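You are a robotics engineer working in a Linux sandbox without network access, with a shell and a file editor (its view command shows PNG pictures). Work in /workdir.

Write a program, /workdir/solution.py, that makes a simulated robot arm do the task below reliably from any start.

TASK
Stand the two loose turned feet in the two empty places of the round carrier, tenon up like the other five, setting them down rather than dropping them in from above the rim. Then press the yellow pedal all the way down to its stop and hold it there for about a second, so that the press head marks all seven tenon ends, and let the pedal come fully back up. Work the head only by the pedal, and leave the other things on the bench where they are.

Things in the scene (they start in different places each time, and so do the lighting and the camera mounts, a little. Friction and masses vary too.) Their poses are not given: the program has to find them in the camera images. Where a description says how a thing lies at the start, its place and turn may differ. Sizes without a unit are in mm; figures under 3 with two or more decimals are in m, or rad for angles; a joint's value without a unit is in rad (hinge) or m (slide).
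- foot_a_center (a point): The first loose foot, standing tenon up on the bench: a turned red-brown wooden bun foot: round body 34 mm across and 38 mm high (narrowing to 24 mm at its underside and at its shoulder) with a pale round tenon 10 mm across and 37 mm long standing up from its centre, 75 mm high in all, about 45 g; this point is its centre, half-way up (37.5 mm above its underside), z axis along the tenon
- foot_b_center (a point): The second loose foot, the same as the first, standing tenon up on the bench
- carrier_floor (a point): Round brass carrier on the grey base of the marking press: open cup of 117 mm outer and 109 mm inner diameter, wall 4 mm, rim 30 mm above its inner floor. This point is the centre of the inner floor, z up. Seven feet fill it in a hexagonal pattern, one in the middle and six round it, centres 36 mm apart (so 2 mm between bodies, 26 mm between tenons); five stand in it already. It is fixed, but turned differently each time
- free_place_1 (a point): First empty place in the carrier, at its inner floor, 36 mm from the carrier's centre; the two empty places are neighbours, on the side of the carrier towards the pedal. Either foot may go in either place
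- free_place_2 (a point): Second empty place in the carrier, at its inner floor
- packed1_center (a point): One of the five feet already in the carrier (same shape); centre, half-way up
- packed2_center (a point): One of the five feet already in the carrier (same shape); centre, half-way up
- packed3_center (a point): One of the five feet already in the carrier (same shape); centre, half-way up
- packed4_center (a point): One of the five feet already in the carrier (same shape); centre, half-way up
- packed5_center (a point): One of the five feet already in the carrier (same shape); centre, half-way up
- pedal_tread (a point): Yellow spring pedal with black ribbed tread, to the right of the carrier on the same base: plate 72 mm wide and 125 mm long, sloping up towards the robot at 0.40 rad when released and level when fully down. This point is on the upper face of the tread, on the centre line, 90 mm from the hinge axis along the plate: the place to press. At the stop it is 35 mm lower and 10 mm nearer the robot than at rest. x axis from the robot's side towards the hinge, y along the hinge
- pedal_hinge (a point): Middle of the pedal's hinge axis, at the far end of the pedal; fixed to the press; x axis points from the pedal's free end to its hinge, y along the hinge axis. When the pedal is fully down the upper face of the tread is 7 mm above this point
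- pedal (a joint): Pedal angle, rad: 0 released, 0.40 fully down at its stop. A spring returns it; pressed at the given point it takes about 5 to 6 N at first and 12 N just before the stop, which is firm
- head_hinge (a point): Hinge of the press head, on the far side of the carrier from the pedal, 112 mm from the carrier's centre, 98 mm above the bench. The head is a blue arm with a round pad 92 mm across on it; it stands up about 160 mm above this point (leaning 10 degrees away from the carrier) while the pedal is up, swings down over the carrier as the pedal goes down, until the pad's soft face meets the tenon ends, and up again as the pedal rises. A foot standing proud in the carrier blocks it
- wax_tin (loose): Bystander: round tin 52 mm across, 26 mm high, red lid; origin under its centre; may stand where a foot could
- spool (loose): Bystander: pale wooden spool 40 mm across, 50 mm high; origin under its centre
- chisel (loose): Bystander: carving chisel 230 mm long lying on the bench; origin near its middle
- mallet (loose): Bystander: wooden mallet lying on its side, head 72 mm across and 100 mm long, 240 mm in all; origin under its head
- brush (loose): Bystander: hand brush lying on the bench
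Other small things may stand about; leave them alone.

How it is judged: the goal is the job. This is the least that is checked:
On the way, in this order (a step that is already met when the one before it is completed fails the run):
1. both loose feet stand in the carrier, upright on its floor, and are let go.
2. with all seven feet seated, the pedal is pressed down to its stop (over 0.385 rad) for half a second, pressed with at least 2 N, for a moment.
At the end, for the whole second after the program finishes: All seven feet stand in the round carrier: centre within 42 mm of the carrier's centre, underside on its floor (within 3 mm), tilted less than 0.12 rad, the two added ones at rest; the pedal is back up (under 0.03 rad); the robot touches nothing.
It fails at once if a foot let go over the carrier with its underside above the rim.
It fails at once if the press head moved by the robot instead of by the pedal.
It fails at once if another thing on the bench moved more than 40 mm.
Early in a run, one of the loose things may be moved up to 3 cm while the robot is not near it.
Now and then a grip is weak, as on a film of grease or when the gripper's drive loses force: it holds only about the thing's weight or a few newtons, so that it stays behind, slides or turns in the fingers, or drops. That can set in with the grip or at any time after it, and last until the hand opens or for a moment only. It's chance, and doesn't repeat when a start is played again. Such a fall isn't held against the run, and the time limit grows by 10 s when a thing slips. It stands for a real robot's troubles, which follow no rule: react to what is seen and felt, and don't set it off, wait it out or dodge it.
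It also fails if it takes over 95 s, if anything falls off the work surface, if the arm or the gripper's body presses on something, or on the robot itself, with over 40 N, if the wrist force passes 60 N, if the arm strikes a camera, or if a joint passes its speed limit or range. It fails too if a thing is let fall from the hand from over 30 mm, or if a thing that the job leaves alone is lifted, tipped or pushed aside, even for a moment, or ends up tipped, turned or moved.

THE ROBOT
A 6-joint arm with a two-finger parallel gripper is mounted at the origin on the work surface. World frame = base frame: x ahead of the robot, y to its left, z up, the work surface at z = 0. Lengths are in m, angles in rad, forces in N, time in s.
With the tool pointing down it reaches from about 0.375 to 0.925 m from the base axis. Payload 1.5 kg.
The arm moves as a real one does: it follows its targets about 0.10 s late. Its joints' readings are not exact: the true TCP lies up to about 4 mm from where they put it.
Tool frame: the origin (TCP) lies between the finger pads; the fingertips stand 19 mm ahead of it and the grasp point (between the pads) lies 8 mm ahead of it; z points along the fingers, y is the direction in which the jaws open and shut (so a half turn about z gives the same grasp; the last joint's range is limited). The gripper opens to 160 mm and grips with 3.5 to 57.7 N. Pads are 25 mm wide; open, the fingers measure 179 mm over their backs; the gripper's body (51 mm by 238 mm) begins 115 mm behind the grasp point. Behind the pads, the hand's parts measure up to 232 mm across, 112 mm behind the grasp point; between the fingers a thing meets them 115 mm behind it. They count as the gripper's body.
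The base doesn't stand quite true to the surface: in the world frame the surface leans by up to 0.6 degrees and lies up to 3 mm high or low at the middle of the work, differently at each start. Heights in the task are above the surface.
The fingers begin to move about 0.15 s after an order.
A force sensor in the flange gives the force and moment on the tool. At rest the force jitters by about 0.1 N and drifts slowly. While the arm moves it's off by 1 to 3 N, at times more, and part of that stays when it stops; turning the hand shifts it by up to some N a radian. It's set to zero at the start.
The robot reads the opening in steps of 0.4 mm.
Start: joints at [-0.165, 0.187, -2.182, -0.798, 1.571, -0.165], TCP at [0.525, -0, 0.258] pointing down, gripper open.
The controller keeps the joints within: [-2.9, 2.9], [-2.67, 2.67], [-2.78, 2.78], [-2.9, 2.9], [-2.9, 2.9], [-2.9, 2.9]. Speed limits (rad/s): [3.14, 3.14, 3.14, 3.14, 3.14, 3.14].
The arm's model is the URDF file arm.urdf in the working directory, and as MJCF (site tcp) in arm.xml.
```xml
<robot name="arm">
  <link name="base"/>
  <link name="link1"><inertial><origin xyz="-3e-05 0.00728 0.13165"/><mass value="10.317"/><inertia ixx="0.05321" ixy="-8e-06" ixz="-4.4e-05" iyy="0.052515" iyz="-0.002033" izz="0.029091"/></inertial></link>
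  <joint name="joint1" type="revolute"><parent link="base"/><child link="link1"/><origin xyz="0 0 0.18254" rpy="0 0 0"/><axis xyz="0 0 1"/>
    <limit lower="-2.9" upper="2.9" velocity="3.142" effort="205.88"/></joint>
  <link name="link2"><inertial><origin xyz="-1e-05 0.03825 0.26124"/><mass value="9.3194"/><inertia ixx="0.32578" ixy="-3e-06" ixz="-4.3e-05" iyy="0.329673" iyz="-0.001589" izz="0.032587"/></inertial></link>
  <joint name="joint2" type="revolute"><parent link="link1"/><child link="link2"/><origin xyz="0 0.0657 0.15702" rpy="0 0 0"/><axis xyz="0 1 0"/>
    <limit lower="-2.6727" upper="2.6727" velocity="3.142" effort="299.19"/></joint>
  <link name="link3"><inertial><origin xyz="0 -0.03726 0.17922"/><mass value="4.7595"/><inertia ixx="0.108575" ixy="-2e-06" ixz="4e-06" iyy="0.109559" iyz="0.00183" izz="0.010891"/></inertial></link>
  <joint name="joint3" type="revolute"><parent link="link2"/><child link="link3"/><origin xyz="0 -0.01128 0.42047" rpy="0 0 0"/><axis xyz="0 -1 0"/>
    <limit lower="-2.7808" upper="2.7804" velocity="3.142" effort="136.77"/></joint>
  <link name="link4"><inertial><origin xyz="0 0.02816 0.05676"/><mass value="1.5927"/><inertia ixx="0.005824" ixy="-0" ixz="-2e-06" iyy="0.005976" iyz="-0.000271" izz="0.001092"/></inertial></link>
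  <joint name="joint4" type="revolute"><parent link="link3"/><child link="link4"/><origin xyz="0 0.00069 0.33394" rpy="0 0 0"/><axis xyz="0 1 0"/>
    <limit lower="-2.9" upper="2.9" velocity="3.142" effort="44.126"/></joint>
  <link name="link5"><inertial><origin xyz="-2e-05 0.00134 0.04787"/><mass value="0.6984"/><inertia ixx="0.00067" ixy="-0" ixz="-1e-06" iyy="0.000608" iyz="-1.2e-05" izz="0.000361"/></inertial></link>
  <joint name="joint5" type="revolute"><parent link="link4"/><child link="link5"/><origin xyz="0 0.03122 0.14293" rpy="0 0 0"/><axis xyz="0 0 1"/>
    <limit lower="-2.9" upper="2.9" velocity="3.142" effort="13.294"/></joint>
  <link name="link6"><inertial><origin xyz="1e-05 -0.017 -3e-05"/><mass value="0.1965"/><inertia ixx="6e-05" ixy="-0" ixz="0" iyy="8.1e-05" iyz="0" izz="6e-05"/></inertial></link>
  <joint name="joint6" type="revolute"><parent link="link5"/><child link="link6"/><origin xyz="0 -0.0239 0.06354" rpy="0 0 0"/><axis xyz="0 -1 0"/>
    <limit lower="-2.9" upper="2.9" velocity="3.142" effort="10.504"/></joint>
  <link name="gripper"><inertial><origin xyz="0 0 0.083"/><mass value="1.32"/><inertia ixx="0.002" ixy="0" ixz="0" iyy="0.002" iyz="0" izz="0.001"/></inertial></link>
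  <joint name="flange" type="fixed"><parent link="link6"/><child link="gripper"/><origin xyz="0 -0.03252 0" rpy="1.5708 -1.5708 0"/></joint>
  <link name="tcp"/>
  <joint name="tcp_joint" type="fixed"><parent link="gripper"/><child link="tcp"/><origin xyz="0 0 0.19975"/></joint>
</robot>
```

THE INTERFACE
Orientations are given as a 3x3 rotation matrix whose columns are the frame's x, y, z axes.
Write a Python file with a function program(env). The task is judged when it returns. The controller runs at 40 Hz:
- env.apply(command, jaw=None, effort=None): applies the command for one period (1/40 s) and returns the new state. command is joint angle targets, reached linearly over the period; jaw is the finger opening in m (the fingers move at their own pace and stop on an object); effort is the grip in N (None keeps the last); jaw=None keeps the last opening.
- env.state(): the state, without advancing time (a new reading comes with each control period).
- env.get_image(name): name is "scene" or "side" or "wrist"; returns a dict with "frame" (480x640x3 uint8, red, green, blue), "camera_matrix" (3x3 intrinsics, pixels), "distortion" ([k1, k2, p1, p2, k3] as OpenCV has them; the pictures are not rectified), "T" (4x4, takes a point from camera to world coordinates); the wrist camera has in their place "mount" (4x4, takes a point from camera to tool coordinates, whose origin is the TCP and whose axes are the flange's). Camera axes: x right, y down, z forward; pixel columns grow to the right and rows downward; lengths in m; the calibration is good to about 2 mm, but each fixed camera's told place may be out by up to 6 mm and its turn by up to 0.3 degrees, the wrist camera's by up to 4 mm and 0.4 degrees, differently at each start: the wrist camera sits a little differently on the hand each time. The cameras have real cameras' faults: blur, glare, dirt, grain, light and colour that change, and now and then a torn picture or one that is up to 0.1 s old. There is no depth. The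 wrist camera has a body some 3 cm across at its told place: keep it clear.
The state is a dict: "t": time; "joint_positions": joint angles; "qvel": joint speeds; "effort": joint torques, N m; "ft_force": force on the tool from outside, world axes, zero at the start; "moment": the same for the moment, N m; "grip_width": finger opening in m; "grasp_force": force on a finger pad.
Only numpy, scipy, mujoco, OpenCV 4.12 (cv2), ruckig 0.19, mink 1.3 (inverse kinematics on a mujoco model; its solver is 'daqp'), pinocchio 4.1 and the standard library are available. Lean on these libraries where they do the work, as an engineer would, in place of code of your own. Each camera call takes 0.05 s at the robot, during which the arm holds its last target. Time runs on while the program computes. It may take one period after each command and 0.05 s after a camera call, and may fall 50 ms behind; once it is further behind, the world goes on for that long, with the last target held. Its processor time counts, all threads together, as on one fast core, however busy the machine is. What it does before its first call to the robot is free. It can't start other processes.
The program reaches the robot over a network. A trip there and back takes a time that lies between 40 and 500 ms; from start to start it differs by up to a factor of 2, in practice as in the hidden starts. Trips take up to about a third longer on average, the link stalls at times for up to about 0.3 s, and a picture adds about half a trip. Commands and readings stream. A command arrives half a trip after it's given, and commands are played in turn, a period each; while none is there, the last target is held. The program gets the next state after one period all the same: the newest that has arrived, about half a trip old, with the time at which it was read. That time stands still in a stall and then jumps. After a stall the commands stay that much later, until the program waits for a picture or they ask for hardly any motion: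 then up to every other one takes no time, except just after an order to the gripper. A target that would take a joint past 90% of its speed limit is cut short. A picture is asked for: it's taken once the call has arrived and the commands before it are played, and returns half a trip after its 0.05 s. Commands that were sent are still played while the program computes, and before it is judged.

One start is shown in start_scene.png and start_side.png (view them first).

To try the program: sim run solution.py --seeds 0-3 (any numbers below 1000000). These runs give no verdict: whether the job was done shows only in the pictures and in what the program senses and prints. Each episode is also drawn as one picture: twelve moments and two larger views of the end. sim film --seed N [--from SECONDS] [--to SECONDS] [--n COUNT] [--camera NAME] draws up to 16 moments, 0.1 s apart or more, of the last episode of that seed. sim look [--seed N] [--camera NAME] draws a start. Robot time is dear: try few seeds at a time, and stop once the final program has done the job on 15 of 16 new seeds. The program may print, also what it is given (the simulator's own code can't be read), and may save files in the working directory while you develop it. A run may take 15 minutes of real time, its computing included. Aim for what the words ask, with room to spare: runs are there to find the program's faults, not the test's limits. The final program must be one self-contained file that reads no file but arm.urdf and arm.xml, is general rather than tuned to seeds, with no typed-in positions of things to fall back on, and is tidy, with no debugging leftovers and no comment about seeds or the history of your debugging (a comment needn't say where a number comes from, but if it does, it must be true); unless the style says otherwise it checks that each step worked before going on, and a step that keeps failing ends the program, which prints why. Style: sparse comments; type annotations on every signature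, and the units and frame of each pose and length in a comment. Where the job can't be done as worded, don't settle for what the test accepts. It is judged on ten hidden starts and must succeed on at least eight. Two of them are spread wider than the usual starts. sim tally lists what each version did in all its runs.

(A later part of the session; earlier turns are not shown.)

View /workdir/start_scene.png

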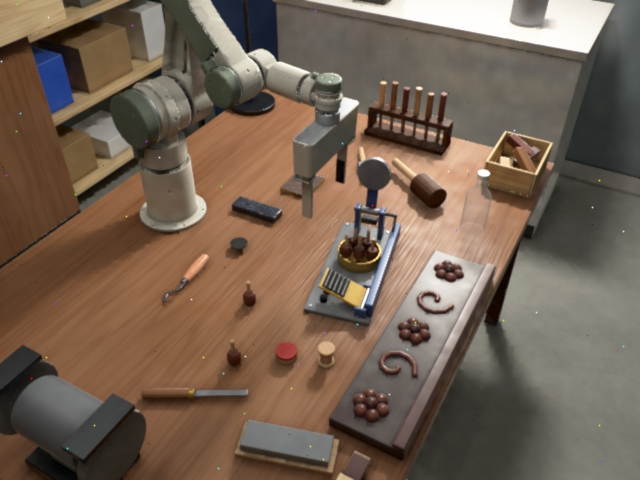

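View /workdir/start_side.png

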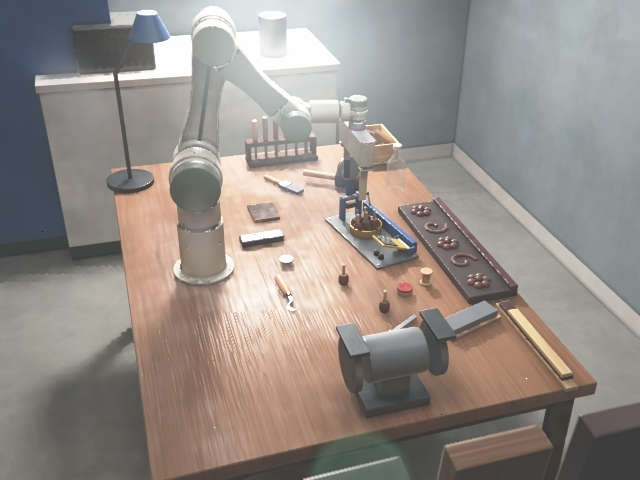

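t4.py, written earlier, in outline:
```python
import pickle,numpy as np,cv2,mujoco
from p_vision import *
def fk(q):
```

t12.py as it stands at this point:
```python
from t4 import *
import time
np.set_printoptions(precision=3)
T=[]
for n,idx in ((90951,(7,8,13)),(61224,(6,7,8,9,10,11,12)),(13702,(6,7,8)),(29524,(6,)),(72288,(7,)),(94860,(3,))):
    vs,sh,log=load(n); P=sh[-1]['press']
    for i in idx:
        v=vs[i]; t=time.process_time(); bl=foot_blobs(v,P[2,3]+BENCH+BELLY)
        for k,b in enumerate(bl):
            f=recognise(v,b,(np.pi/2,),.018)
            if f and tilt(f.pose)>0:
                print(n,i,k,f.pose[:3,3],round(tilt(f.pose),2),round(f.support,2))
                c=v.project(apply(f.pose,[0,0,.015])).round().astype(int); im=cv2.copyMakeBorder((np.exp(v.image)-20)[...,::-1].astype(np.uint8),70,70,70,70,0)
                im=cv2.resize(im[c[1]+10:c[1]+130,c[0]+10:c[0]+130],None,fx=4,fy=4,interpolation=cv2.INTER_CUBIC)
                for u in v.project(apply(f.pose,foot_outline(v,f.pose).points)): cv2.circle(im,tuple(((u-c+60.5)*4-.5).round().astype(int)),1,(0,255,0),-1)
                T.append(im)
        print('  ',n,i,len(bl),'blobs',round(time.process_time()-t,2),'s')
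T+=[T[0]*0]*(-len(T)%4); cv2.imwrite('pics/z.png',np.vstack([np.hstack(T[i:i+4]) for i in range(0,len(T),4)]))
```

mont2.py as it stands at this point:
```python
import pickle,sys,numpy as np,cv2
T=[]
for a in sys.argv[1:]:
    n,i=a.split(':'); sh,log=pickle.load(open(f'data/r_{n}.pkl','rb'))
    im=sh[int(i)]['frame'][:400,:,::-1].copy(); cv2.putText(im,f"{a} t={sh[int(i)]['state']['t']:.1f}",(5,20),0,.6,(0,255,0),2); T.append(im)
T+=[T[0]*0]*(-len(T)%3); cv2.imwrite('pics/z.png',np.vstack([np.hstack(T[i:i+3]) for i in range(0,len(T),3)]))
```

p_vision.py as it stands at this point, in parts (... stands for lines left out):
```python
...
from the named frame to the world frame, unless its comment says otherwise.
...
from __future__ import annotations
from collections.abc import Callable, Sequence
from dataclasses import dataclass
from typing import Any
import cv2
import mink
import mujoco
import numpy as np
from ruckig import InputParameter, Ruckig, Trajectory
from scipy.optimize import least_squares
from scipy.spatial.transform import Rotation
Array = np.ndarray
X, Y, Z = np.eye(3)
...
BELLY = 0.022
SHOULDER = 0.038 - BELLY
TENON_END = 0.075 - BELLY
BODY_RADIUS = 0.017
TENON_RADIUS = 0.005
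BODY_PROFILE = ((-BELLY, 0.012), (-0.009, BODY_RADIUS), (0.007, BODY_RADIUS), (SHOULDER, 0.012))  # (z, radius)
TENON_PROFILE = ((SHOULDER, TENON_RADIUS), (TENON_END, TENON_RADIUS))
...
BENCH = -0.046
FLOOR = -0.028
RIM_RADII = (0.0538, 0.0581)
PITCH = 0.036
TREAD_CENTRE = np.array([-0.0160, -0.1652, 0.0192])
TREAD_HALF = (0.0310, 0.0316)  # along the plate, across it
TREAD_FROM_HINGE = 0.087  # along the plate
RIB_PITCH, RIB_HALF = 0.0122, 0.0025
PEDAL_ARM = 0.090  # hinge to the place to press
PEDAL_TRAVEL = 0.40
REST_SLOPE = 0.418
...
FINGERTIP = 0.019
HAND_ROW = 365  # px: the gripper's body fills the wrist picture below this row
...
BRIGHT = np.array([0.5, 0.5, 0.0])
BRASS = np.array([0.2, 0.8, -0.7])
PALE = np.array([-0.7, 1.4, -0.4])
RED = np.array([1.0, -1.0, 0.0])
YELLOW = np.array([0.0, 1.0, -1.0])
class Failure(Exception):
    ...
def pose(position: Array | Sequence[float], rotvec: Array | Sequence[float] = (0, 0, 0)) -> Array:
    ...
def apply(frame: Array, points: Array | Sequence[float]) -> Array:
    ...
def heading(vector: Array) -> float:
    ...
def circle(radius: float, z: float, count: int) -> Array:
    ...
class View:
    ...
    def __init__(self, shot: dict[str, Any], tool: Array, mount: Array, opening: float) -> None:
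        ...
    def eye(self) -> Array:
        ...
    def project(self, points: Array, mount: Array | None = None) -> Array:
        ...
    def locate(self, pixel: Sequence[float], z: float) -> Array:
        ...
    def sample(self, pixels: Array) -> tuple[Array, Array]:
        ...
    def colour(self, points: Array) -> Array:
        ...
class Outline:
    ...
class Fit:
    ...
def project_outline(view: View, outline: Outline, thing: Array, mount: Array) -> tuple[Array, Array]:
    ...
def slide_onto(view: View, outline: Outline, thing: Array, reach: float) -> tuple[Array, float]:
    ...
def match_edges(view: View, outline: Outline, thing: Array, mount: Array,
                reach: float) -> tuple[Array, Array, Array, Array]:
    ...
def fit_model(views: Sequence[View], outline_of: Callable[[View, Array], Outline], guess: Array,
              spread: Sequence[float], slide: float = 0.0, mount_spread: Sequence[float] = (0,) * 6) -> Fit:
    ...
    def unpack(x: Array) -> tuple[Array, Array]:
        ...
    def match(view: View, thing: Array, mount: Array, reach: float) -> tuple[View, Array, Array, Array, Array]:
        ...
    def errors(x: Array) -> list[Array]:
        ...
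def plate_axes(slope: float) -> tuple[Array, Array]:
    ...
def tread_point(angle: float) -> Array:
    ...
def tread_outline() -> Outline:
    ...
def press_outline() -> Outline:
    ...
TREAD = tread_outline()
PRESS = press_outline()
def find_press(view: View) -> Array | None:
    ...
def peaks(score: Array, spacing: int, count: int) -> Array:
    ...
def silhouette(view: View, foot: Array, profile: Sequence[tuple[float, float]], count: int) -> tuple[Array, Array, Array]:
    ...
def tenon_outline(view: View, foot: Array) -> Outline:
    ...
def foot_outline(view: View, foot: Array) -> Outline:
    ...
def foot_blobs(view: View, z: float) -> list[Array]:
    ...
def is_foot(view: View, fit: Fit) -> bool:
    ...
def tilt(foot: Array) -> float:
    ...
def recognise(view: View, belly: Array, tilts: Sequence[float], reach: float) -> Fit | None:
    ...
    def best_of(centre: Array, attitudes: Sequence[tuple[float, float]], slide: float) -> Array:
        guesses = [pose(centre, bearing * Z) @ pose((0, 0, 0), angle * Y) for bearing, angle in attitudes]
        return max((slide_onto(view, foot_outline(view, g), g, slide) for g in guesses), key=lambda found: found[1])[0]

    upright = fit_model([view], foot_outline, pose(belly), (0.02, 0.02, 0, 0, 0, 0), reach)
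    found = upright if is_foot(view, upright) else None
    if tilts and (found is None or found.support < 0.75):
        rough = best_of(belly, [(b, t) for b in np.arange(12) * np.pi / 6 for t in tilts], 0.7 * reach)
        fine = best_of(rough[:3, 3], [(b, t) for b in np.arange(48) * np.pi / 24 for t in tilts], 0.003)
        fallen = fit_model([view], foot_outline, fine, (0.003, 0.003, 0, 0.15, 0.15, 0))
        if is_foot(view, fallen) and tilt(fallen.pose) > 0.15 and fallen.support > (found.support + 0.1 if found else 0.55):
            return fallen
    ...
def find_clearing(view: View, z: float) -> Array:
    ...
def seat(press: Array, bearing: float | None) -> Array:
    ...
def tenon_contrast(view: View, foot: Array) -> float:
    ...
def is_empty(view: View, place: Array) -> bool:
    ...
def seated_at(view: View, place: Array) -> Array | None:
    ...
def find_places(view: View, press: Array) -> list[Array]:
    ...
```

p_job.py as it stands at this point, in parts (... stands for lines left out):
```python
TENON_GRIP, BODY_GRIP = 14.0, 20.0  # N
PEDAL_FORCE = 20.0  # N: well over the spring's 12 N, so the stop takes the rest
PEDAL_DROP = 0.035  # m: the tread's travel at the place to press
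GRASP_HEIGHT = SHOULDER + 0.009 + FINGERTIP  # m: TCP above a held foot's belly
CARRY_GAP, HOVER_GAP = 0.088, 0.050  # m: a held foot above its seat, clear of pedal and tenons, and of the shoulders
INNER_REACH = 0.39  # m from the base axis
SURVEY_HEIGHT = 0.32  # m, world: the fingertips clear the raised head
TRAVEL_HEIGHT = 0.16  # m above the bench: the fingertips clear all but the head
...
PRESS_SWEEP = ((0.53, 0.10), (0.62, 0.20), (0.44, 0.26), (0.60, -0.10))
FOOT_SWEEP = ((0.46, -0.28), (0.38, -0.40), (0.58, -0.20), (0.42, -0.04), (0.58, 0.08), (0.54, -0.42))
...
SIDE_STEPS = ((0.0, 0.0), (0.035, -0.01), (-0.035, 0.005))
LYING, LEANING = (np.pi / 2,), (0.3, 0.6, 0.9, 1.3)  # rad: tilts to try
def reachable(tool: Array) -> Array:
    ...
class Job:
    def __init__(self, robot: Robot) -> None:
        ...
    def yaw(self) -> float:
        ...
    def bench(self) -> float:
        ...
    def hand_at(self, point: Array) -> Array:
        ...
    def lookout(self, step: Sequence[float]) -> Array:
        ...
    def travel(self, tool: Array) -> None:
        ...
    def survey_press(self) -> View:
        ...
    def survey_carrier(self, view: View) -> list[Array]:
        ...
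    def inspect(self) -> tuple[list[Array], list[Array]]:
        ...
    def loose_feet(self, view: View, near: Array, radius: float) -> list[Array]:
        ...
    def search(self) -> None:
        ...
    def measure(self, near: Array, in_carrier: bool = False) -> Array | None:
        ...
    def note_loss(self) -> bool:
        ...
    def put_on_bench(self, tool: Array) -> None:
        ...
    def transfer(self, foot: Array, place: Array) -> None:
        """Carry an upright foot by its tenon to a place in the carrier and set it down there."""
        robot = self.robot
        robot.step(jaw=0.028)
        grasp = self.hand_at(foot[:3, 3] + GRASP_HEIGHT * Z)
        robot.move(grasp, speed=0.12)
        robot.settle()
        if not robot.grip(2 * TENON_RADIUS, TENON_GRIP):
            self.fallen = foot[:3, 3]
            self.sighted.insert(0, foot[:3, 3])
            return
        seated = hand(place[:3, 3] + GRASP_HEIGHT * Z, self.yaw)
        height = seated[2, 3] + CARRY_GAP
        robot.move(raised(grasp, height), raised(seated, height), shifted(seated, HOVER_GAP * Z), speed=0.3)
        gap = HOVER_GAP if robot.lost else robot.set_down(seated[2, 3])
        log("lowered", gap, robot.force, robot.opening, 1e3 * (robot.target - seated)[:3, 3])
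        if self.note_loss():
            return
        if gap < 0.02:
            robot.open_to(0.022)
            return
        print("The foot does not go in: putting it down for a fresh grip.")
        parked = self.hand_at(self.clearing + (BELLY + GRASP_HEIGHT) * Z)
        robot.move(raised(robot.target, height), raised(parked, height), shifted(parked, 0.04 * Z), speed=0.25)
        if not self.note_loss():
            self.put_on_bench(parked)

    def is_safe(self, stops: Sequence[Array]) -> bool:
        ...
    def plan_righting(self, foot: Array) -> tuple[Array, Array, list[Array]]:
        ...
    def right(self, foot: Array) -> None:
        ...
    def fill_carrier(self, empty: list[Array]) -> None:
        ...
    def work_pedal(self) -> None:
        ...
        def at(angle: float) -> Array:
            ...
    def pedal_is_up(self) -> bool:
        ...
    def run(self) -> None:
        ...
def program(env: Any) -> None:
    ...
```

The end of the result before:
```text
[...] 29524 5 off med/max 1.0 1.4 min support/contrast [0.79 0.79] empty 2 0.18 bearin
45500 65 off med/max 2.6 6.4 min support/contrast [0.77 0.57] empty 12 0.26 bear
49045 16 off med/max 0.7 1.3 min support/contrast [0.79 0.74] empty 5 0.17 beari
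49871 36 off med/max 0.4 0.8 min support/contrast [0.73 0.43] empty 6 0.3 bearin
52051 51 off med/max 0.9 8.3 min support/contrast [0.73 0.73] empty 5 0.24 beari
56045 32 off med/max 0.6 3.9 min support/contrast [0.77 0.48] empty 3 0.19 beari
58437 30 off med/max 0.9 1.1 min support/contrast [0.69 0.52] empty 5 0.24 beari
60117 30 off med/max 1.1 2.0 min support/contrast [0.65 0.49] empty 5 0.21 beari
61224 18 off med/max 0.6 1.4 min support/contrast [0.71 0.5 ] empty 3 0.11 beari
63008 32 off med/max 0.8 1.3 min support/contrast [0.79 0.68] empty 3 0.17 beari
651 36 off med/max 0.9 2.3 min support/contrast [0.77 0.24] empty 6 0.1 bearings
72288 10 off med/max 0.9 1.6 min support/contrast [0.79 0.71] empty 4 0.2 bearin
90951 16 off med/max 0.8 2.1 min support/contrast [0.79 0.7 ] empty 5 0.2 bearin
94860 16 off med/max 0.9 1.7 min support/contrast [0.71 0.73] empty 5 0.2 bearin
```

```bash
cd /workdir; cat > t13.py <<'E'
from t4 import *
import p_vision as pv
np.set_printoptions(precision=3)
pairs=[]
for n,i,j,b in ((61224,7,8,(.4144,-.3096)),(61224,9,10,(.479,-.287)),(61224,11,12,(.479,-.287)),(13702,7,8,(.613,-.206))):
    vs,sh,log=load(n); P=sh[-1]['press']; f=recognise(vs[i],np.r_[b,P[2,3]+BENCH+.017],(np.pi/2,),.018)
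    g=fit_model([vs[i],vs[j]],foot_outline,f.pose,(.01,.01,.01,.15,.15,0),.009); print(g.pose[:3,3],tilt(g.pose),g.support); pairs.append(([vs[i],vs[j]],g.pose))
T=[]
for vv,p in pairs:
  for v in vv:
    # rectify in the plane through the axis that faces the camera
    a=p[:3,2]; w=np.cross(a,v.eye-p[:3,3]); w/=np.linalg.norm(w)
    s,r=np.meshgrid(np.arange(-.03,.06,.0002),np.arange(-.024,.024,.0002))
    col,_=v.sample(v.project(p[:3,3]+s[...,None]*a+r[...,None]*w)); im=(np.exp(col)-20).clip(0,255)[...,::-1].astype(np.uint8).copy()
    h=col@PALE; im2=cv2.cvtColor(np.clip(128+(h-np.median(h))*350,0,255).astype(np.uint8),cv2.COLOR_GRAY2BGR)
    for m in (im,im2):
      for sg in(1,-1):
        for z,rr in (*pv.BODY_PROFILE,*pv.TENON_PROFILE): cv2.circle(m,(round((z+.03)/.0002),round((.024+sg*rr)/.0002)),2,(0,255,0),-1)
    T.append(np.hstack([im,im2]))
cv2.imwrite('pics/z.png',np.vstack([np.hstack(T[i:i+2]) for i in range(0,8,2)]))
E
python3 t13.py
```

View /workdir/pics/z.png

```text
[ 0.414 -0.31   0.019] 1.543118435248216 0.7317073170731707
[ 0.479 -0.288  0.016] 1.4962167941145486 0.7560975609756098
[ 0.478 -0.288  0.017] 1.4792866531505586 0.7560975609756098
[ 0.613 -0.206  0.015] 1.5315987711788435 0.6707317073170732
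```

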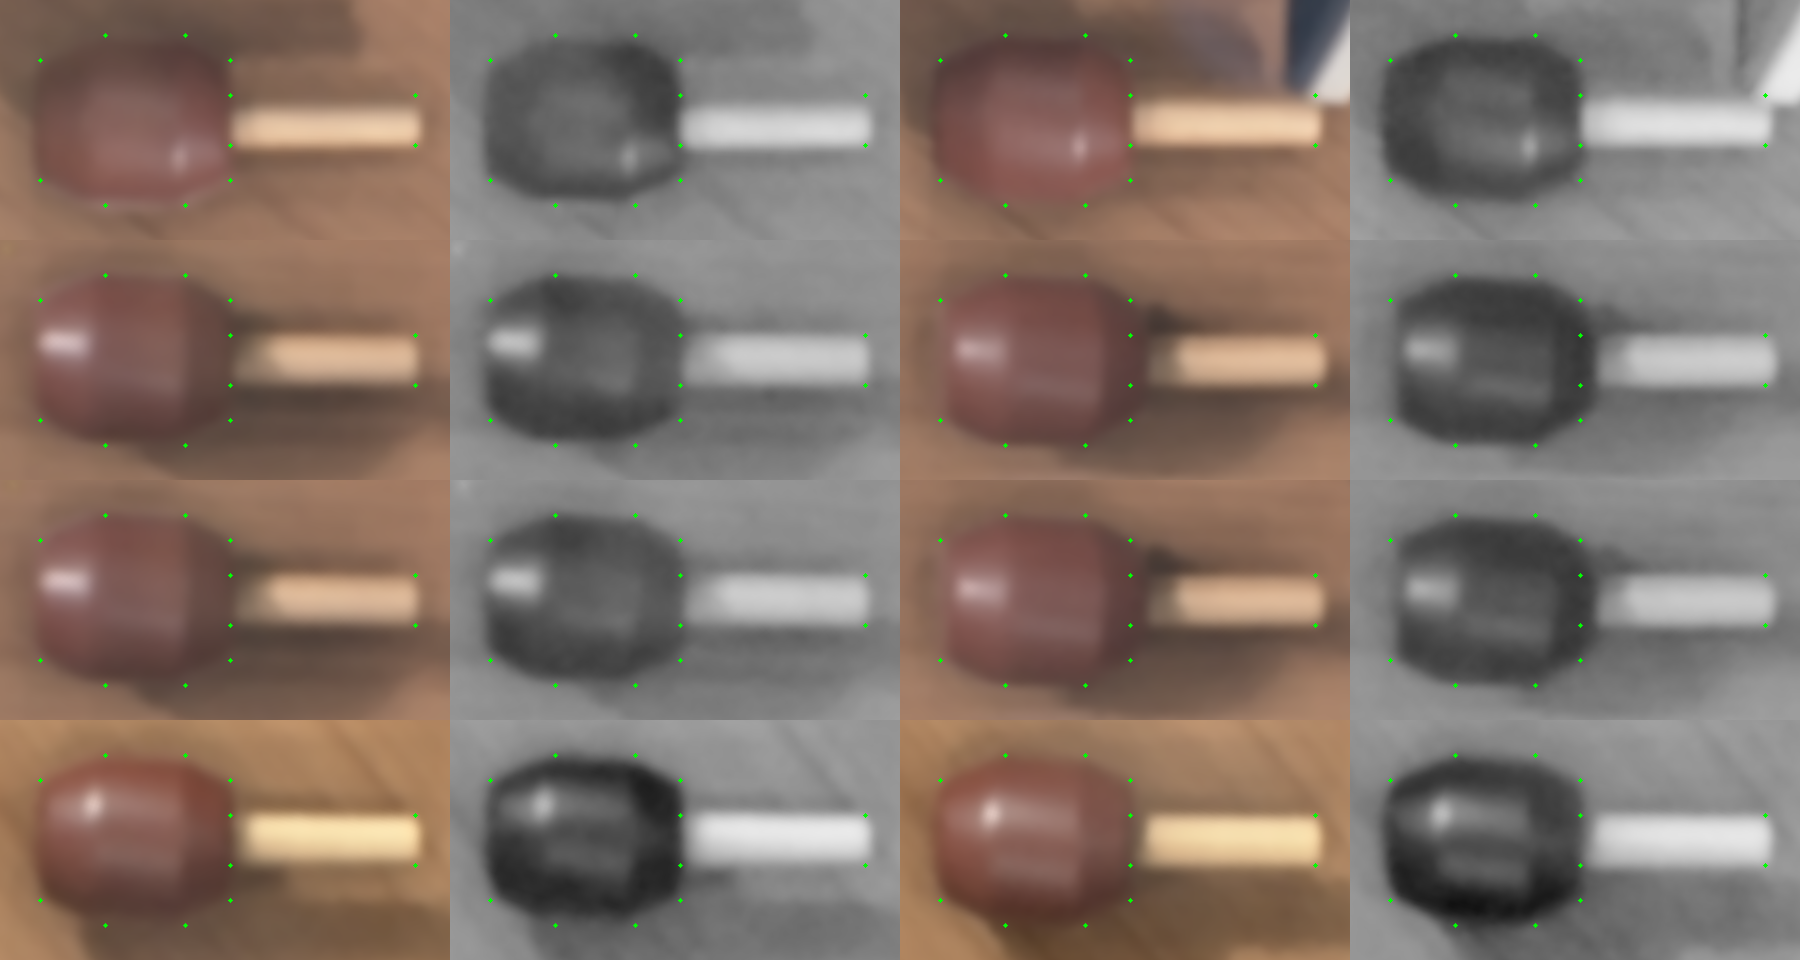

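```bash
cd /workdir; cat > t14.py <<'E'
from t4 import *
import p_vision as pv
L=[];S=[]
for n,i,b in ((61224,6,(.413,-.309)),(61224,7,(.4144,-.3096)),(61224,9,(.479,-.287)),(61224,10,(.479,-.287)),(13702,6,(.613,-.206)),(13702,8,(.613,-.206)),(90951,7,(.352,.142)),(90951,8,(.352,.142)),(90951,13,(.352,.142)),(29524,6,(.341,.023)),(72288,7,(.352,.069))):
    vs,sh,log=load(n); L.append((vs[i],np.r_[b,sh[-1]['press'][2,3]+BENCH+.019]))
for n in (63008,11631,56045,61224,45500,13702,90951,52051,29524,94860,72288):
    vs,sh,log=load(n); S.append((vs[3:6],np.r_[vs[5].tool[:2,3],sh[-1]['press'][2,3]+BENCH+BELLY]))
for prof in (((-.022,.012),(-.010,.0155),(0,.017),(.009,.0158),(.016,.012)),((-.022,.012),(-.012,.017),(.007,.017),(.016,.012)),((-.022,.0113),(-.012,.0163),(.007,.0163),(.016,.0113)),((-.022,.011),(-.012,.016),(.007,.016),(.016,.011))):
    pv.BODY_PROFILE=prof
    print('lying',[round(f.support,2) if (f:=recognise(v,b,(np.pi/2,),.018)) else 0 for v,b in L])
    print(' far ',[round(f.support,2) if (f:=recognise(v[0],b,(),.018)) else 0 for v,b in S])
    F=[fit_model(v[1:],foot_outline,pose(b),(.01,.01,.01,0,0,0),.009) for v,b in S]
    print(' two ',[round(f.support,2) for f in F],np.array([1e3*(f.pose[2,3]-b[2]) for f,(v,b) in zip(F,S)]).round(1))
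E
python3 t14.py
```

```text
lying [0.73, 0.71, 0.8, 0.76, 0.67, 0.8, 0.61, 0, 0, 0, 0]
 far  [0.97, 0.86, 0.86, 0.95, 0.97, 0.91, 0.83, 0.84, 0.94, 0.94, 0.93]
 two  [0.57, 0.85, 0.78, 0.75, 0.75, 0.72, 0.61, 0.9, 0.82, 0.8, 0.69] [-0.3 -2.5  0.8  3.2 -0.2  2.2  0.6 -0.9 -0.9 -3.   2.2]
lying [0.59, 0.72, 0.75, 0.72, 0, 0.78, 0, 0, 0, 0, 0.57]
 far  [0.88, 0.72, 0.7, 0.88, 0.86, 0.74, 0.65, 0.62, 0.88, 0.99, 0.8]
 two  [0.47, 0.69, 0.61, 0.6, 0.61, 0.74, 0.53, 0.61, 0.6, 0.56, 0.56] [-0.5 -3.7 -0.5  1.7 -0.8  1.6 -0.7 -2.5 -2.4 -5.1  0.7]
lying [0.74, 0.82, 0.85, 0.78, 0.71, 0.94, 0, 0, 0, 0, 0.62]
 far  [0.97, 0.84, 0.8, 0.93, 0.97, 0.89, 0.79, 0.67, 0.91, 0.97, 0.94]
 two  [0.56, 0.71, 0.76, 0.75, 0.76, 0.89, 0.68, 0.71, 0.68, 0.69, 0.7] [ 0.8 -1.4  1.8  3.8  1.   3.9  1.6 -0.7 -0.2 -2.4  2.7]
lying [0.77, 0.83, 0.84, 0.79, 0.82, 0.94, 0.61, 0.65, 0.58, 0, 0.78]
 far  [0.98, 0.88, 0.89, 0.94, 0.99, 0.89, 0.8, 0.74, 0.95, 0.98, 0.97]
 two  [0.55, 0.69, 0.78, 0.74, 0.84, 0.89, 0.64, 0.68, 0.72, 0.7, 0.7] [ 1.8 -0.4  2.6  4.7  1.9  4.8  2.6  0.6  0.7 -1.   3.8]
```

```bash
cd /workdir; python3 - <<'E'
s=open('p_vision.py').read()
import re
s=re.sub(r"BODY_PROFILE = .*\n","# (z, radius) of the body as it shows in pictures: sheen at its edges makes it look a little slim.\nBODY_PROFILE = ((-BELLY, 0.011), (-0.012, 0.016), (0.007, 0.016), (SHOULDER, 0.011))\n",s)
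open('p_vision.py','w').write(s)
E
cat > t15.py <<'E'
from t4 import *
import p_vision as pv
np.set_printoptions(precision=3)
for n,i,b in ((90951,7,(.352,.142)),(90951,8,(.352,.142)),(90951,13,(.352,.142)),(29524,6,(.341,.023)),(72288,7,(.352,.069)),(61224,6,(.413,-.309))):
    vs,sh,log=load(n); v=vs[i]; belly=np.r_[b,sh[-1]['press'][2,3]+BENCH+.022]
    belly=min(foot_blobs(v,belly[2]),key=lambda p:distance(p,belly))
    def best_of(centre,att,slide):
        gs=[pose(centre,b*Z)@pose((0,0,0),a*Y) for b,a in att]; return max((slide_onto(v,foot_outline(v,g),g,slide) for g in gs),key=lambda f:f[1])
    r=best_of(belly,[(b,np.pi/2) for b in np.arange(12)*np.pi/6],.0126); f=best_of(r[0][:3,3],[(b,np.pi/2) for b in np.arange(48)*np.pi/24],.003)
    print(n,i,belly,r[0][:3,3],round(r[1],2),f[0][:3,3],round(f[1],2))
    for sp in ((.003,.003,0,.15,.15,0),(.003,.003,.002,.15,.15,0)):
        g=fit_model([v],foot_outline,f[0],sp); print('    ',g.pose[:3,3],round(tilt(g.pose),2),round(g.support,2),round(g.seen,2),is_foot(v,g))
E
python3 t15.py
```

```text
90951 7 [0.347 0.13  0.029] [0.353 0.14  0.029] 0.49 [0.352 0.141 0.029] 0.46
     [0.353 0.141 0.029] 1.51 0.59 1.0 True
     [0.352 0.142 0.009] 1.49 0.88 1.0 True
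90951 8 [0.35  0.13  0.029] [0.355 0.14  0.029] 0.49 [0.354 0.14  0.029] 0.46
     [0.354 0.141 0.029] 1.55 0.43 1.0 False
     [0.351 0.142 0.008] 1.49 0.84 1.0 True
90951 13 [0.356 0.122 0.029] [0.359 0.132 0.029] 0.43 [0.358 0.134 0.029] 0.49
     [0.357 0.135 0.029] 1.67 0.59 1.0 True
     [ 0.348  0.16  -0.013] 1.43 0.79 1.0 True
29524 6 [0.338 0.013 0.025] [0.343 0.021 0.025] 0.6 [0.343 0.021 0.025] 0.58
     [0.343 0.021 0.025] 1.43 0.54 1.0 True
     [0.341 0.023 0.008] 1.43 0.82 1.0 True
72288 7 [0.346 0.062 0.029] [0.353 0.067 0.029] 0.52 [0.355 0.068 0.029] 0.59
     [0.354 0.067 0.029] 1.65 0.63 1.0 True
     [0.352 0.068 0.009] 1.53 0.9 1.0 True
61224 6 [ 0.416 -0.319  0.025] [ 0.415 -0.31   0.025] 0.39 [ 0.415 -0.31   0.025] 0.56
     [ 0.415 -0.31   0.025] 1.63 0.72 1.0 True
     [ 0.413 -0.308  0.01 ] 1.48 0.83 1.0 True
```

```bash
cd /workdir; python3 - <<'E'
s=open('p_vision.py').read()
s=s.replace("(0.003, 0.003, 0, 0.15, 0.15, 0)","(0.003, 0.003, 0.002, 0.15, 0.15, 0)")
s=s.replace('''else 0.55):
            return fallen''','''else 0.6):
            # Apparent size is a poor guide to height: keep the line of sight and the height given.
            fallen.pose[:3, 3] = view.locate(view.project(fallen.pose[:3, 3]), belly[2])
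            return fallen''')
open('p_vision.py','w').write(s)
s=open('p_job.py').read()
s=s.replace("if gap < 0.02:","if gap < 0.024:  # the underside is below the rim")
open('p_job.py','w').write(s)
E
OMP_NUM_THREADS=1 python3 t12.py | grep -v blobs;  (cat p_vision.py p_robot.py p_job.py p_dev.py; echo "LO,HI=1.5,2.6"; cat p_hook.py) > drop.py; sim run drop.py --seeds 14-19 | grep -v 'drawn'
```

```text
90951 7 0 [0.355 0.14  0.029] 1.49 0.88
90951 8 0 [0.357 0.14  0.029] 1.49 0.84
90951 13 1 [0.357 0.135 0.029] 1.43 0.79
61224 6 0 [ 0.415 -0.309  0.025] 1.48 0.83
61224 7 0 [ 0.415 -0.309  0.025] 1.55 0.89
61224 8 0 [ 0.415 -0.308  0.025] 1.53 0.92
61224 9 1 [ 0.479 -0.287  0.025] 1.57 0.87
61224 10 1 [ 0.48  -0.286  0.025] 1.58 0.79
61224 11 1 [ 0.479 -0.287  0.025] 1.55 0.88
61224 12 1 [ 0.48  -0.287  0.025] 1.57 0.76
13702 6 2 [ 0.613 -0.205  0.018] 1.52 0.85
13702 7 2 [ 0.613 -0.206  0.018] 1.52 0.96
13702 8 0 [ 0.614 -0.206  0.018] 1.53 0.95
29524 6 0 [0.342 0.023 0.025] 1.43 0.82
72288 7 1 [0.354 0.068 0.029] 1.53 0.9
seed 14: stopped at 61.55 s: the force at the wrist passed 60 N (61.55 s, 1.84 s of it while the program computed)
  peaks (forces smoothed over 0.04 s; joint_speed as a share of its limit): {'wrist_N': 60.04, 'joint_speed': 0.67}
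  printed:
      6.83 press [0.4924 0.243  0.0486] 0.1431 0.7593 mount [ 1.3995 -2.238   0.3168]
      9.75   foot [ 0.5003 -0.1172  0.0246] 0.0 0.6
     12.16   foot [ 0.4998 -0.1183  0.0246] 0.0 0.875
     13.51 measured [ 0.4997 -0.1182  0.0258] 0.0 0.675 bench 0.0026
    FORCED DROP 17.1417 [0.5079 0.0464 0.1744]
     17.95 lowered 0.05 [0.186  0.9804 0.9934] 0.0004 [ 0.     0.    65.306]
    The foot slipped out of the fingers.
     17.95 lost [0.5174 0.2018 0.1741]
     19.57 E[-2.   2.1] 0.38 0.23 | E[0. 0.] 0.00 0.03
     20.82   foot [0.5313 0.1423 0.0246] 1.6074 0.7927
     22.17   foot [0.531  0.1434 0.0246] 1.5336 0.7927
     23.61 measured [0.5306 0.1436 0.0332] 1.5544 0.7439 bench 0.0026
     23.61 plan True True 2.1416
     26.95 righting gap 0.0247 [-2.3168 -1.0211  4.0869]
     29.42 E[-1.8  2.4] 0.38 0.21 | E[0. 0.] 0.00 0.00
     30.77   foot [0.5314 0.1438 0.0246] 1.4893 0.8537
     32.18 measured [0.5309 0.1438 0.0338] 1.5116 0.7439 bench 0.0026
     32.18 plan True True 2.1416
     35.56 righting gap 0.024 [-2.4664 -0.4915  6.2311]
     38.14 E[-1.6  3. ] 0.44 0.20 | E[0. 0.] 0.00 0.02
     39.46   foot [0.5314 0.1439 0.0246] 1.531 0.8049
     40.95 measured [0.5307 0.1437 0.0328] 1.5553 0.7805 bench 0.0026
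     40.95 plan True True 2.1416
     44.30 righting gap 0.025 [-3.0296 -0.3684  6.3483]
     46.92 E[-2.2  2.2] 0.44 0.22 | E[-0.  0.] 0.00 0.03
     48.21   foot [0.5314 0.1438 0.0246] 1.5094 0.8171
     49.62 measured [0.5308 0.1438 0.0332] 1.5478 0.7805 bench 0.0026
     49.62 plan True True 2.1416
     53.01 righting gap 0.0245 [-2.5127 -0.9672  4.9424]
     55.56 E[-1.3  3.1] 0.35 0.22 | E[-6.7 -3. ] 0.04 0.06
     56.83   foot [0.5315 0.1438 0.0246] 1.5254 0.7927
     58.32 measured [0.5311 0.1439 0.0323] 1.5357 0.7805 bench 0.0026
     58.32 plan True True 2.1416
    data/r_29524.pkl
seed 15: ran (56.96 s, 5.39 s of it while the program computed)
  peaks (forces smoothed over 0.04 s; joint_speed as a share of its limit): {'wrist_N': 9.82, 'joint_speed': 0.58}
  printed:
      6.83 press [0.5922 0.118  0.0506] -0.1787 0.7751 mount [-1.855   1.1759 -0.4203]
      9.46   foot [ 0.3838 -0.4831  0.0266] 0.0 1.0
      9.46   foot [ 0.4799 -0.3256  0.0266] 0.0 0.9091
     11.66   foot [ 0.4795 -0.3254  0.0266] 0.0 0.8864
     12.82 measured [ 0.4796 -0.3254  0.025 ] 0.0 0.75 bench 0.0046
    The grip feels weak: gripping again.
    FORCED DROP 17.4333 [ 0.5359 -0.1259  0.1754]
     18.19 lowered 0.05 [-3.8201 -0.0476  0.1931] 0.0004 [-1.5918 -5.422  87.8187]
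    The foot slipped out of the fingers.
     18.19 lost [0.578  0.0175 0.1757]
     19.47 E[ 3.  -2.5] 0.23 0.10 | E[-4.1  3.1] 0.15 0.14
     24.67   foot [ 0.3817 -0.4854  0.0266] 0.0 0.8409
     26.05 measured [ 0.3816 -0.4854  0.0214] 0.0 0.6375 bench 0.0046
     34.92 lowered -0.001 [-0.4647 -0.4173  4.3491] 0.0095 [ 0.     -0.     -1.0417]
     36.91 [-0.5 -0. ] 0.83 0.83 | E[-6.3  2.4] 0.19 0.17
     38.88   foot [ 0.6158 -0.0283  0.0266] 1.5721 0.7407
     45.07   foot [ 0.6157 -0.0286  0.0266] 1.636 0.7073
    Stopped: no loose foot was found.
    data/r_94860.pkl
seed 16: ran (83.9 s, 3.0 s of it while the program computed)
  peaks (forces smoothed over 0.04 s; joint_speed as a share of its limit): {'wrist_N': 25.88, 'joint_speed': 0.69}
  printed:
      6.81 press [0.5171 0.2076 0.0528] -0.0622 0.7423 mount [ 1.096  -0.0136  0.2485]
      9.62   foot [ 0.65   -0.0913  0.0288] 0.0 0.642
      9.62   foot [ 0.567  -0.4278  0.0288] 0.0 0.9494
     12.12   foot [ 0.5669 -0.4276  0.0288] 0.0 0.8182
     13.49 measured [ 0.5666 -0.4275  0.0323] 0.0 0.675 bench 0.0068
    FORCED DROP 17.4833 [ 0.5549 -0.1334  0.1795]
     18.26 lowered 0.05 [ 5.5188  4.2678 -0.7776] 0.0004 [  2.2162 -59.0436  88.    ]
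    The foot slipped out of the fingers.
     18.26 lost [0.5492 0.0262 0.1799]
     19.58 E[-1.9  4.1] 0.27 0.13 | E[-0. -0.] 0.00 0.05
     21.01   foot [ 0.5663 -0.1049  0.0288] 1.5329 0.7561
     22.72   foot [ 0.5662 -0.108   0.0288] 1.4998 0.878
     22.72   foot [ 0.65   -0.0913  0.0288] 0.0 0.7625
     24.26 measured [ 0.5667 -0.1081  0.0236] 1.6079 0.7083 bench 0.0068
     25.79   foot [ 0.5673 -0.1077  0.0288] 1.5758 0.8171
     25.79   foot [ 0.6506 -0.0907  0.0288] 0.0 0.7901
     27.41 measured [ 0.5668 -0.1076  0.0241] 1.6243 0.75 bench 0.0068
     28.93   foot [ 0.65   -0.0908  0.0288] 0.0 0.6914
     28.93   foot [ 0.5661 -0.1072  0.0288] 1.5966 0.8902
     30.57 measured [ 0.5666 -0.1075  0.0252] 1.5771 0.878 bench 0.0068
     30.57 plan True True 4.1416
     35.52 righting gap -0.0 [-0.2174  0.0211  0.3253]
     42.08 bench gap 0.0001
     44.97   foot [ 0.4898 -0.3301  0.0288] 0.0 0.9545
     46.51 measured [ 0.4897 -0.3299  0.0321] 0.0 0.7875 bench 0.0068
     54.98 lowered 0.0005 [-1.0122 -0.7771  5.1713] 0.0095 [ 0.    -0.     0.464]
     56.89 [-0.4 -0. ] 0.92 0.76 | E[ 4.6 -1.8] 0.21 0.07
     58.66   foot [ 0.6507 -0.0912  0.0288] 0.0 0.9545
     60.28 measured [ 0.65   -0.091   0.0315] 0.0 0.7375 bench 0.0068
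    The grip feels weak: gripping again.
    The grip feels weak: gripping again.
     70.14 lowered 0.0005 [-0.9314 -0.2317  4.7495] 0.0095 [0.     0.     0.5386]
     71.92 [-0.4  0.5] 0.96 0.78 | [0.1 0.3] 0.85 0.89
     72.19 [-1.2 -0.7] 0.83 0.78 | [-0.2 -0.9] 0.88 0.89 | [-1.4 -0.4] 0.90 0.80 | [ 0.1 -0.2] 0.88 0.81 | [-0.9  0. ] 0.83 0.82 | [-0.4  0.2] 0.92 0.84 | [ 0.1 -0. ] 0.85 0.84
     78.24 pedal 0.4103 [-5.2051 -0.4866 17.4233] 0.0356
     79.23 held 1.0 [-8.1637 -0.5047 22.6042] 0.0357
     81.88 up 0.971 0.5948 [ 0.0768 -0.1397 -0.1865]
     82.12 [-1.1 -0.9] 0.79 0.88 | [-0.2 -1. ] 0.83 0.77 | [-1.4 -0.5] 0.94 0.84 | [ 0.2 -0.3] 0.88 0.85 | [-0.8 -0.1] 0.81 0.72 | [-0.3 -0. ] 0.92 0.71 | [ 0.1 -0.1] 0.85 0.86
    Done: seven feet seated and marked, pedal up.
    data/r_72288.pkl
seed 17: ran (43.76 s, 1.09 s of it while the program computed)
  peaks (forces smoothed over 0.04 s; joint_speed as a share of its limit): {'wrist_N': 26.47, 'joint_speed': 0.58}
  printed:
      6.88 press [0.55   0.052  0.0534] -0.0545 0.7227 mount [-3.622  -0.4154 -0.8212]
      9.32   foot [ 0.4396 -0.1928  0.0294] 0.0 0.7375
      9.32   foot [ 0.5593 -0.2898  0.0294] 0.0 0.9773
     11.60   foot [ 0.4408 -0.1941  0.0294] 0.0 0.6923
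     11.60   foot [ 0.5586 -0.2896  0.0294] 0.0 0.8636
     12.88 measured [ 0.5584 -0.2895  0.0313] 0.0 0.7375 bench 0.0074
    FORCED DROP 17.1917 [0.5716 0.022  0.1646]
     17.76 lowered 0.0536 [0.3867 0.1458 0.0992] 0.0028 [ 0.     -0.     53.5611]
    The foot slipped out of the fingers.
     17.76 lost [0.5708 0.022  0.1421]
     19.47 [-1.9 -1. ] 0.77 0.76 | E[-0.6 -1.2] 0.00 0.03
     21.07   foot [ 0.4397 -0.1934  0.0294] 0.0 0.8636
     22.62 measured [ 0.4394 -0.1933  0.0305] 0.0 0.7625 bench 0.0074
     29.98 lowered 0.0027 [-0.6874 -0.4825  4.7381] 0.0095 [ 0.    -0.     2.719]
     31.93 [-0.5 -0.8] 0.77 0.80 | [-0.3 -0.2] 0.81 0.98
     32.16 [-0.5  0.3] 0.85 0.67 | [-0.  -1.4] 0.85 0.53 | [-0.5 -1.8] 0.85 0.93 | [-0.4 -0.8] 0.88 0.82 | [-0.3 -0.4] 0.85 0.85 | [-0.3 -1.2] 0.75 0.83 | [ 0.  -0.6] 0.83 0.99
     38.17 pedal 0.4346 [-7.6823  4.4366 17.1014] 0.036
     39.18 held 1.0 [-11.3678   5.5906  23.893 ] 0.0362
     41.81 up 1.0 0.6552 [ 0.1089 -0.5309  0.0949]
     42.03 [-0.6  0.3] 0.92 0.71 | [-0.3 -1.3] 0.85 0.54 | [-0.6 -1.8] 0.90 0.95 | [-0.6 -0.9] 0.85 0.85 | [-0.4 -0.5] 0.79 0.85 | [-0.4 -1.3] 0.77 0.85 | [-0.1 -0.7] 0.85 1.01
    Done: seven feet seated and marked, pedal up.
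    data/r_12358.pkl
seed 18: ran (74.79 s, 1.62 s of it while the program computed)
  peaks (forces smoothed over 0.04 s; joint_speed as a share of its limit): {'wrist_N': 30.67, 'joint_speed': 0.74}
  printed:
      7.08 press [0.5358 0.2091 0.0542] -0.1689 0.7407 mount [ 1.8638 -1.6482  0.4221]
      9.88   foot [ 0.5783 -0.158   0.0302] 0.0 0.65
      9.88   foot [ 0.4955 -0.2479  0.0302] 0.0 0.9205
     12.09   foot [ 0.4952 -0.2484  0.0302] 0.0 0.9091
     13.45 measured [ 0.4952 -0.2482  0.0293] 0.0 0.75 bench 0.0082
    FORCED DROP 17.2083 [ 0.5195 -0.0501  0.1791]
     18.00 lowered 0.05 [ 1.6354 -3.618  -0.4425] 0.0004 [-0.1908 -1.4356 86.1922]
    The foot slipped out of the fingers.
     18.00 lost [0.541  0.1128 0.1795]
     19.43 E[-0.7  1.5] 0.19 0.03 | E[-0.2 -0.9] 0.15 -0.02
     20.68   foot [0.5484 0.1347 0.0302] 1.1453 0.6463
     22.23 measured [0.5474 0.1334 0.0411] 0.9126 0.622 bench 0.0082
     22.23 plan False True 2.1416
     27.06 righting gap 0.0036 [-3.1383  0.0366  3.4204]
     33.45 bench gap 0.007
     35.93   foot [ 0.5692 -0.3104  0.0302] 0.0 0.9091
     37.50 measured [ 0.5689 -0.3103  0.0309] 0.0 0.7125 bench 0.0082
     45.85 lowered 0.0004 [-1.0229 -0.2305  5.4604] 0.0095 [ 0.    -0.     0.447]
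     47.71 [-0.6 -0.1] 0.81 0.66 | E[-0.6 -0.3] 0.10 0.02
     49.64   foot [ 0.5782 -0.1588  0.0302] 0.0 0.8523
     51.23 measured [ 0.5777 -0.1586  0.0307] 0.0 0.6076 bench 0.0082
    The grip feels weak: gripping again.
     60.67 lowered -0.0062 [-0.0593  0.0814  1.9621] 0.0095 [ 0.     -0.     -6.1761]
     62.49 [-0.6  0.2] 0.81 0.67 | [-0.5  0.4] 0.83 0.62
     62.79 [-0.9 -1. ] 0.88 0.73 | [-0.4 -0.8] 0.83 0.67 | [-1.1 -0.9] 0.92 0.70 | [-0.6 -0.1] 0.83 0.36 | [-0.4 -0.1] 0.75 0.36 | [-0.6 -0.1] 0.81 0.66 | [-0.4  0.2] 0.85 0.63
     69.18 pedal 0.4283 [-5.4678 -0.1305 17.4503] 0.0356
     70.17 held 1.0 [-8.0767 -0.0348 22.7043] 0.0357
     72.74 up 0.9714 0.6034 [0.4986 0.1183 0.0778]
     73.02 [-1. -1.] 0.85 0.75 | [-0.3 -0.8] 0.77 0.67 | [-1.1 -0.8] 0.90 0.71 | [-0.7 -0.1] 0.90 0.38 | [-0.3 -0.2] 0.88 0.39 | [-0.6 -0. ] 0.81 0.69 | [-0.3  0.2] 0.88 0.61
    Done: seven feet seated and marked, pedal up.
    data/r_49196.pkl
seed 19: stopped at 95.01 s: out of time (95.01 s, 2.57 s of it while the program computed)
  peaks (forces smoothed over 0.04 s; joint_speed as a share of its limit): {'wrist_N': 53.29, 'joint_speed': 0.74}
  printed:
      7.02 press [0.5699 0.2738 0.051 ] -0.1763 0.7037 mount [1.1927 0.6332 0.2705]
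      9.76   foot [ 0.4428 -0.2086  0.027 ] 0.0 0.875
      9.76   foot [ 0.4558 -0.3246  0.027 ] 0.0 0.9136
     11.89   foot [ 0.4552 -0.3249  0.027 ] 0.0 0.9432
     13.22 measured [ 0.4553 -0.3248  0.0254] 0.0 0.7875 bench 0.005
    FORCED DROP 17.3917 [0.5348 0.0355 0.1763]
     18.14 lowered 0.05 [-1.2892  1.462  -1.4775] 0.0004 [-0.6481 -2.8518 87.2225]
    The foot slipped out of the fingers.
     18.14 lost [0.5669 0.1787 0.1756]
     19.47 E[4.4 3.5] 0.21 0.06 | E[ 1.4 -0.2] 0.00 0.09
     20.71   foot [0.5764 0.1945 0.027 ] 1.3126 0.8171
     22.10 measured [0.5759 0.1938 0.0337] 1.4626 0.6829 bench 0.005
     22.10 plan True True 2.1416
     26.42 righting gap 0.0309 [-0.4224 -0.6128 -6.405 ]
     28.93 E[2.2 2. ] 0.17 0.05 | E[0. 0.] 0.00 0.10
     30.07   foot [0.5761 0.1942 0.027 ] 1.3433 0.8537
     31.36 measured [0.5756 0.1937 0.0332] 1.4584 0.6829 bench 0.005
     31.36 plan True True 2.1416
     35.68 righting gap 0.0312 [ 0.6159 -0.3769 -8.2837]
     39.40 E[-0.8  0.5] 0.17 0.11 | E[-1.3 -0.1] 0.15 0.06
     40.57   foot [0.576  0.1941 0.027 ] 1.3711 0.7927
     41.85 measured [0.5759 0.1938 0.0329] 1.4072 0.6341 bench 0.005
     41.85 plan True True 2.1416
     46.15 righting gap 0.0314 [  0.9452  -0.295  -10.0419]
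     49.84 E[4.5 3.8] 0.19 0.04 | E[ 6.4 -0.1] 0.10 0.14
     51.03   foot [0.5757 0.1938 0.027 ] 1.4364 0.8049
     52.52 measured [0.5758 0.1937 0.033 ] 1.459 0.622 bench 0.005
     52.52 plan True True 2.1416
     56.87 righting gap 0.0313 [-0.6758 -0.4242 -9.101 ]
     60.57 E[1.8 1.8] 0.17 0.05 | E[-1.  -0.1] 0.04 0.08
     61.88   foot [0.576  0.1938 0.027 ] 1.3622 0.8537
     63.15 measured [0.5756 0.1935 0.0329] 1.475 0.622 bench 0.005
     63.15 plan True True 2.1416
     67.48 righting gap 0.0315 [ -0.1168  -0.8544 -10.0517]
     71.28 E[2.2 2.2] 0.15 0.05 | E[0. 0.] 0.00 0.11
     72.65   foot [0.5759 0.194  0.027 ] 1.4166 0.7805
     73.97 measured [0.5758 0.1939 0.0334] 1.4499 0.5488 bench 0.005
     73.97 plan True True 2.1416
     78.31 righting gap 0.031 [ 0.6029 -1.2311 -7.0364]
     82.02 E[1.5 1.7] 0.19 0.07 | E[-1.4  0.5] 0.12 0.08
     83.18   foot [0.5761 0.1941 0.027 ] 1.3567 0.8902
     84.45 measured [0.5759 0.1938 0.0339] 1.4237 0.6585 bench 0.005
     84.45 plan True True 2.1416
     88.74 righting gap 0.0307 [-0.8452 -0.3682 -4.7864]
     91.22 E[0.7 1.3] 0.12 0.04 | E[ 0. -0.] 0.02 0.12
     92.37   foot [0.5762 0.1942 0.027 ] 1.3446 0.8659
     93.71 measured [0.5759 0.1941 0.034 ] 1.4299 0.622 bench 0.005
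     93.71 plan True True 2.1416
    data/r_64466.pkl
6 run
```

```bash
cd /workdir; python3 mont2.py 29524:8 29524:9 64466:7 64466:8 49196:7 94860:6 94860:7 94860:12 72288:9
```

View /workdir/pics/z.png

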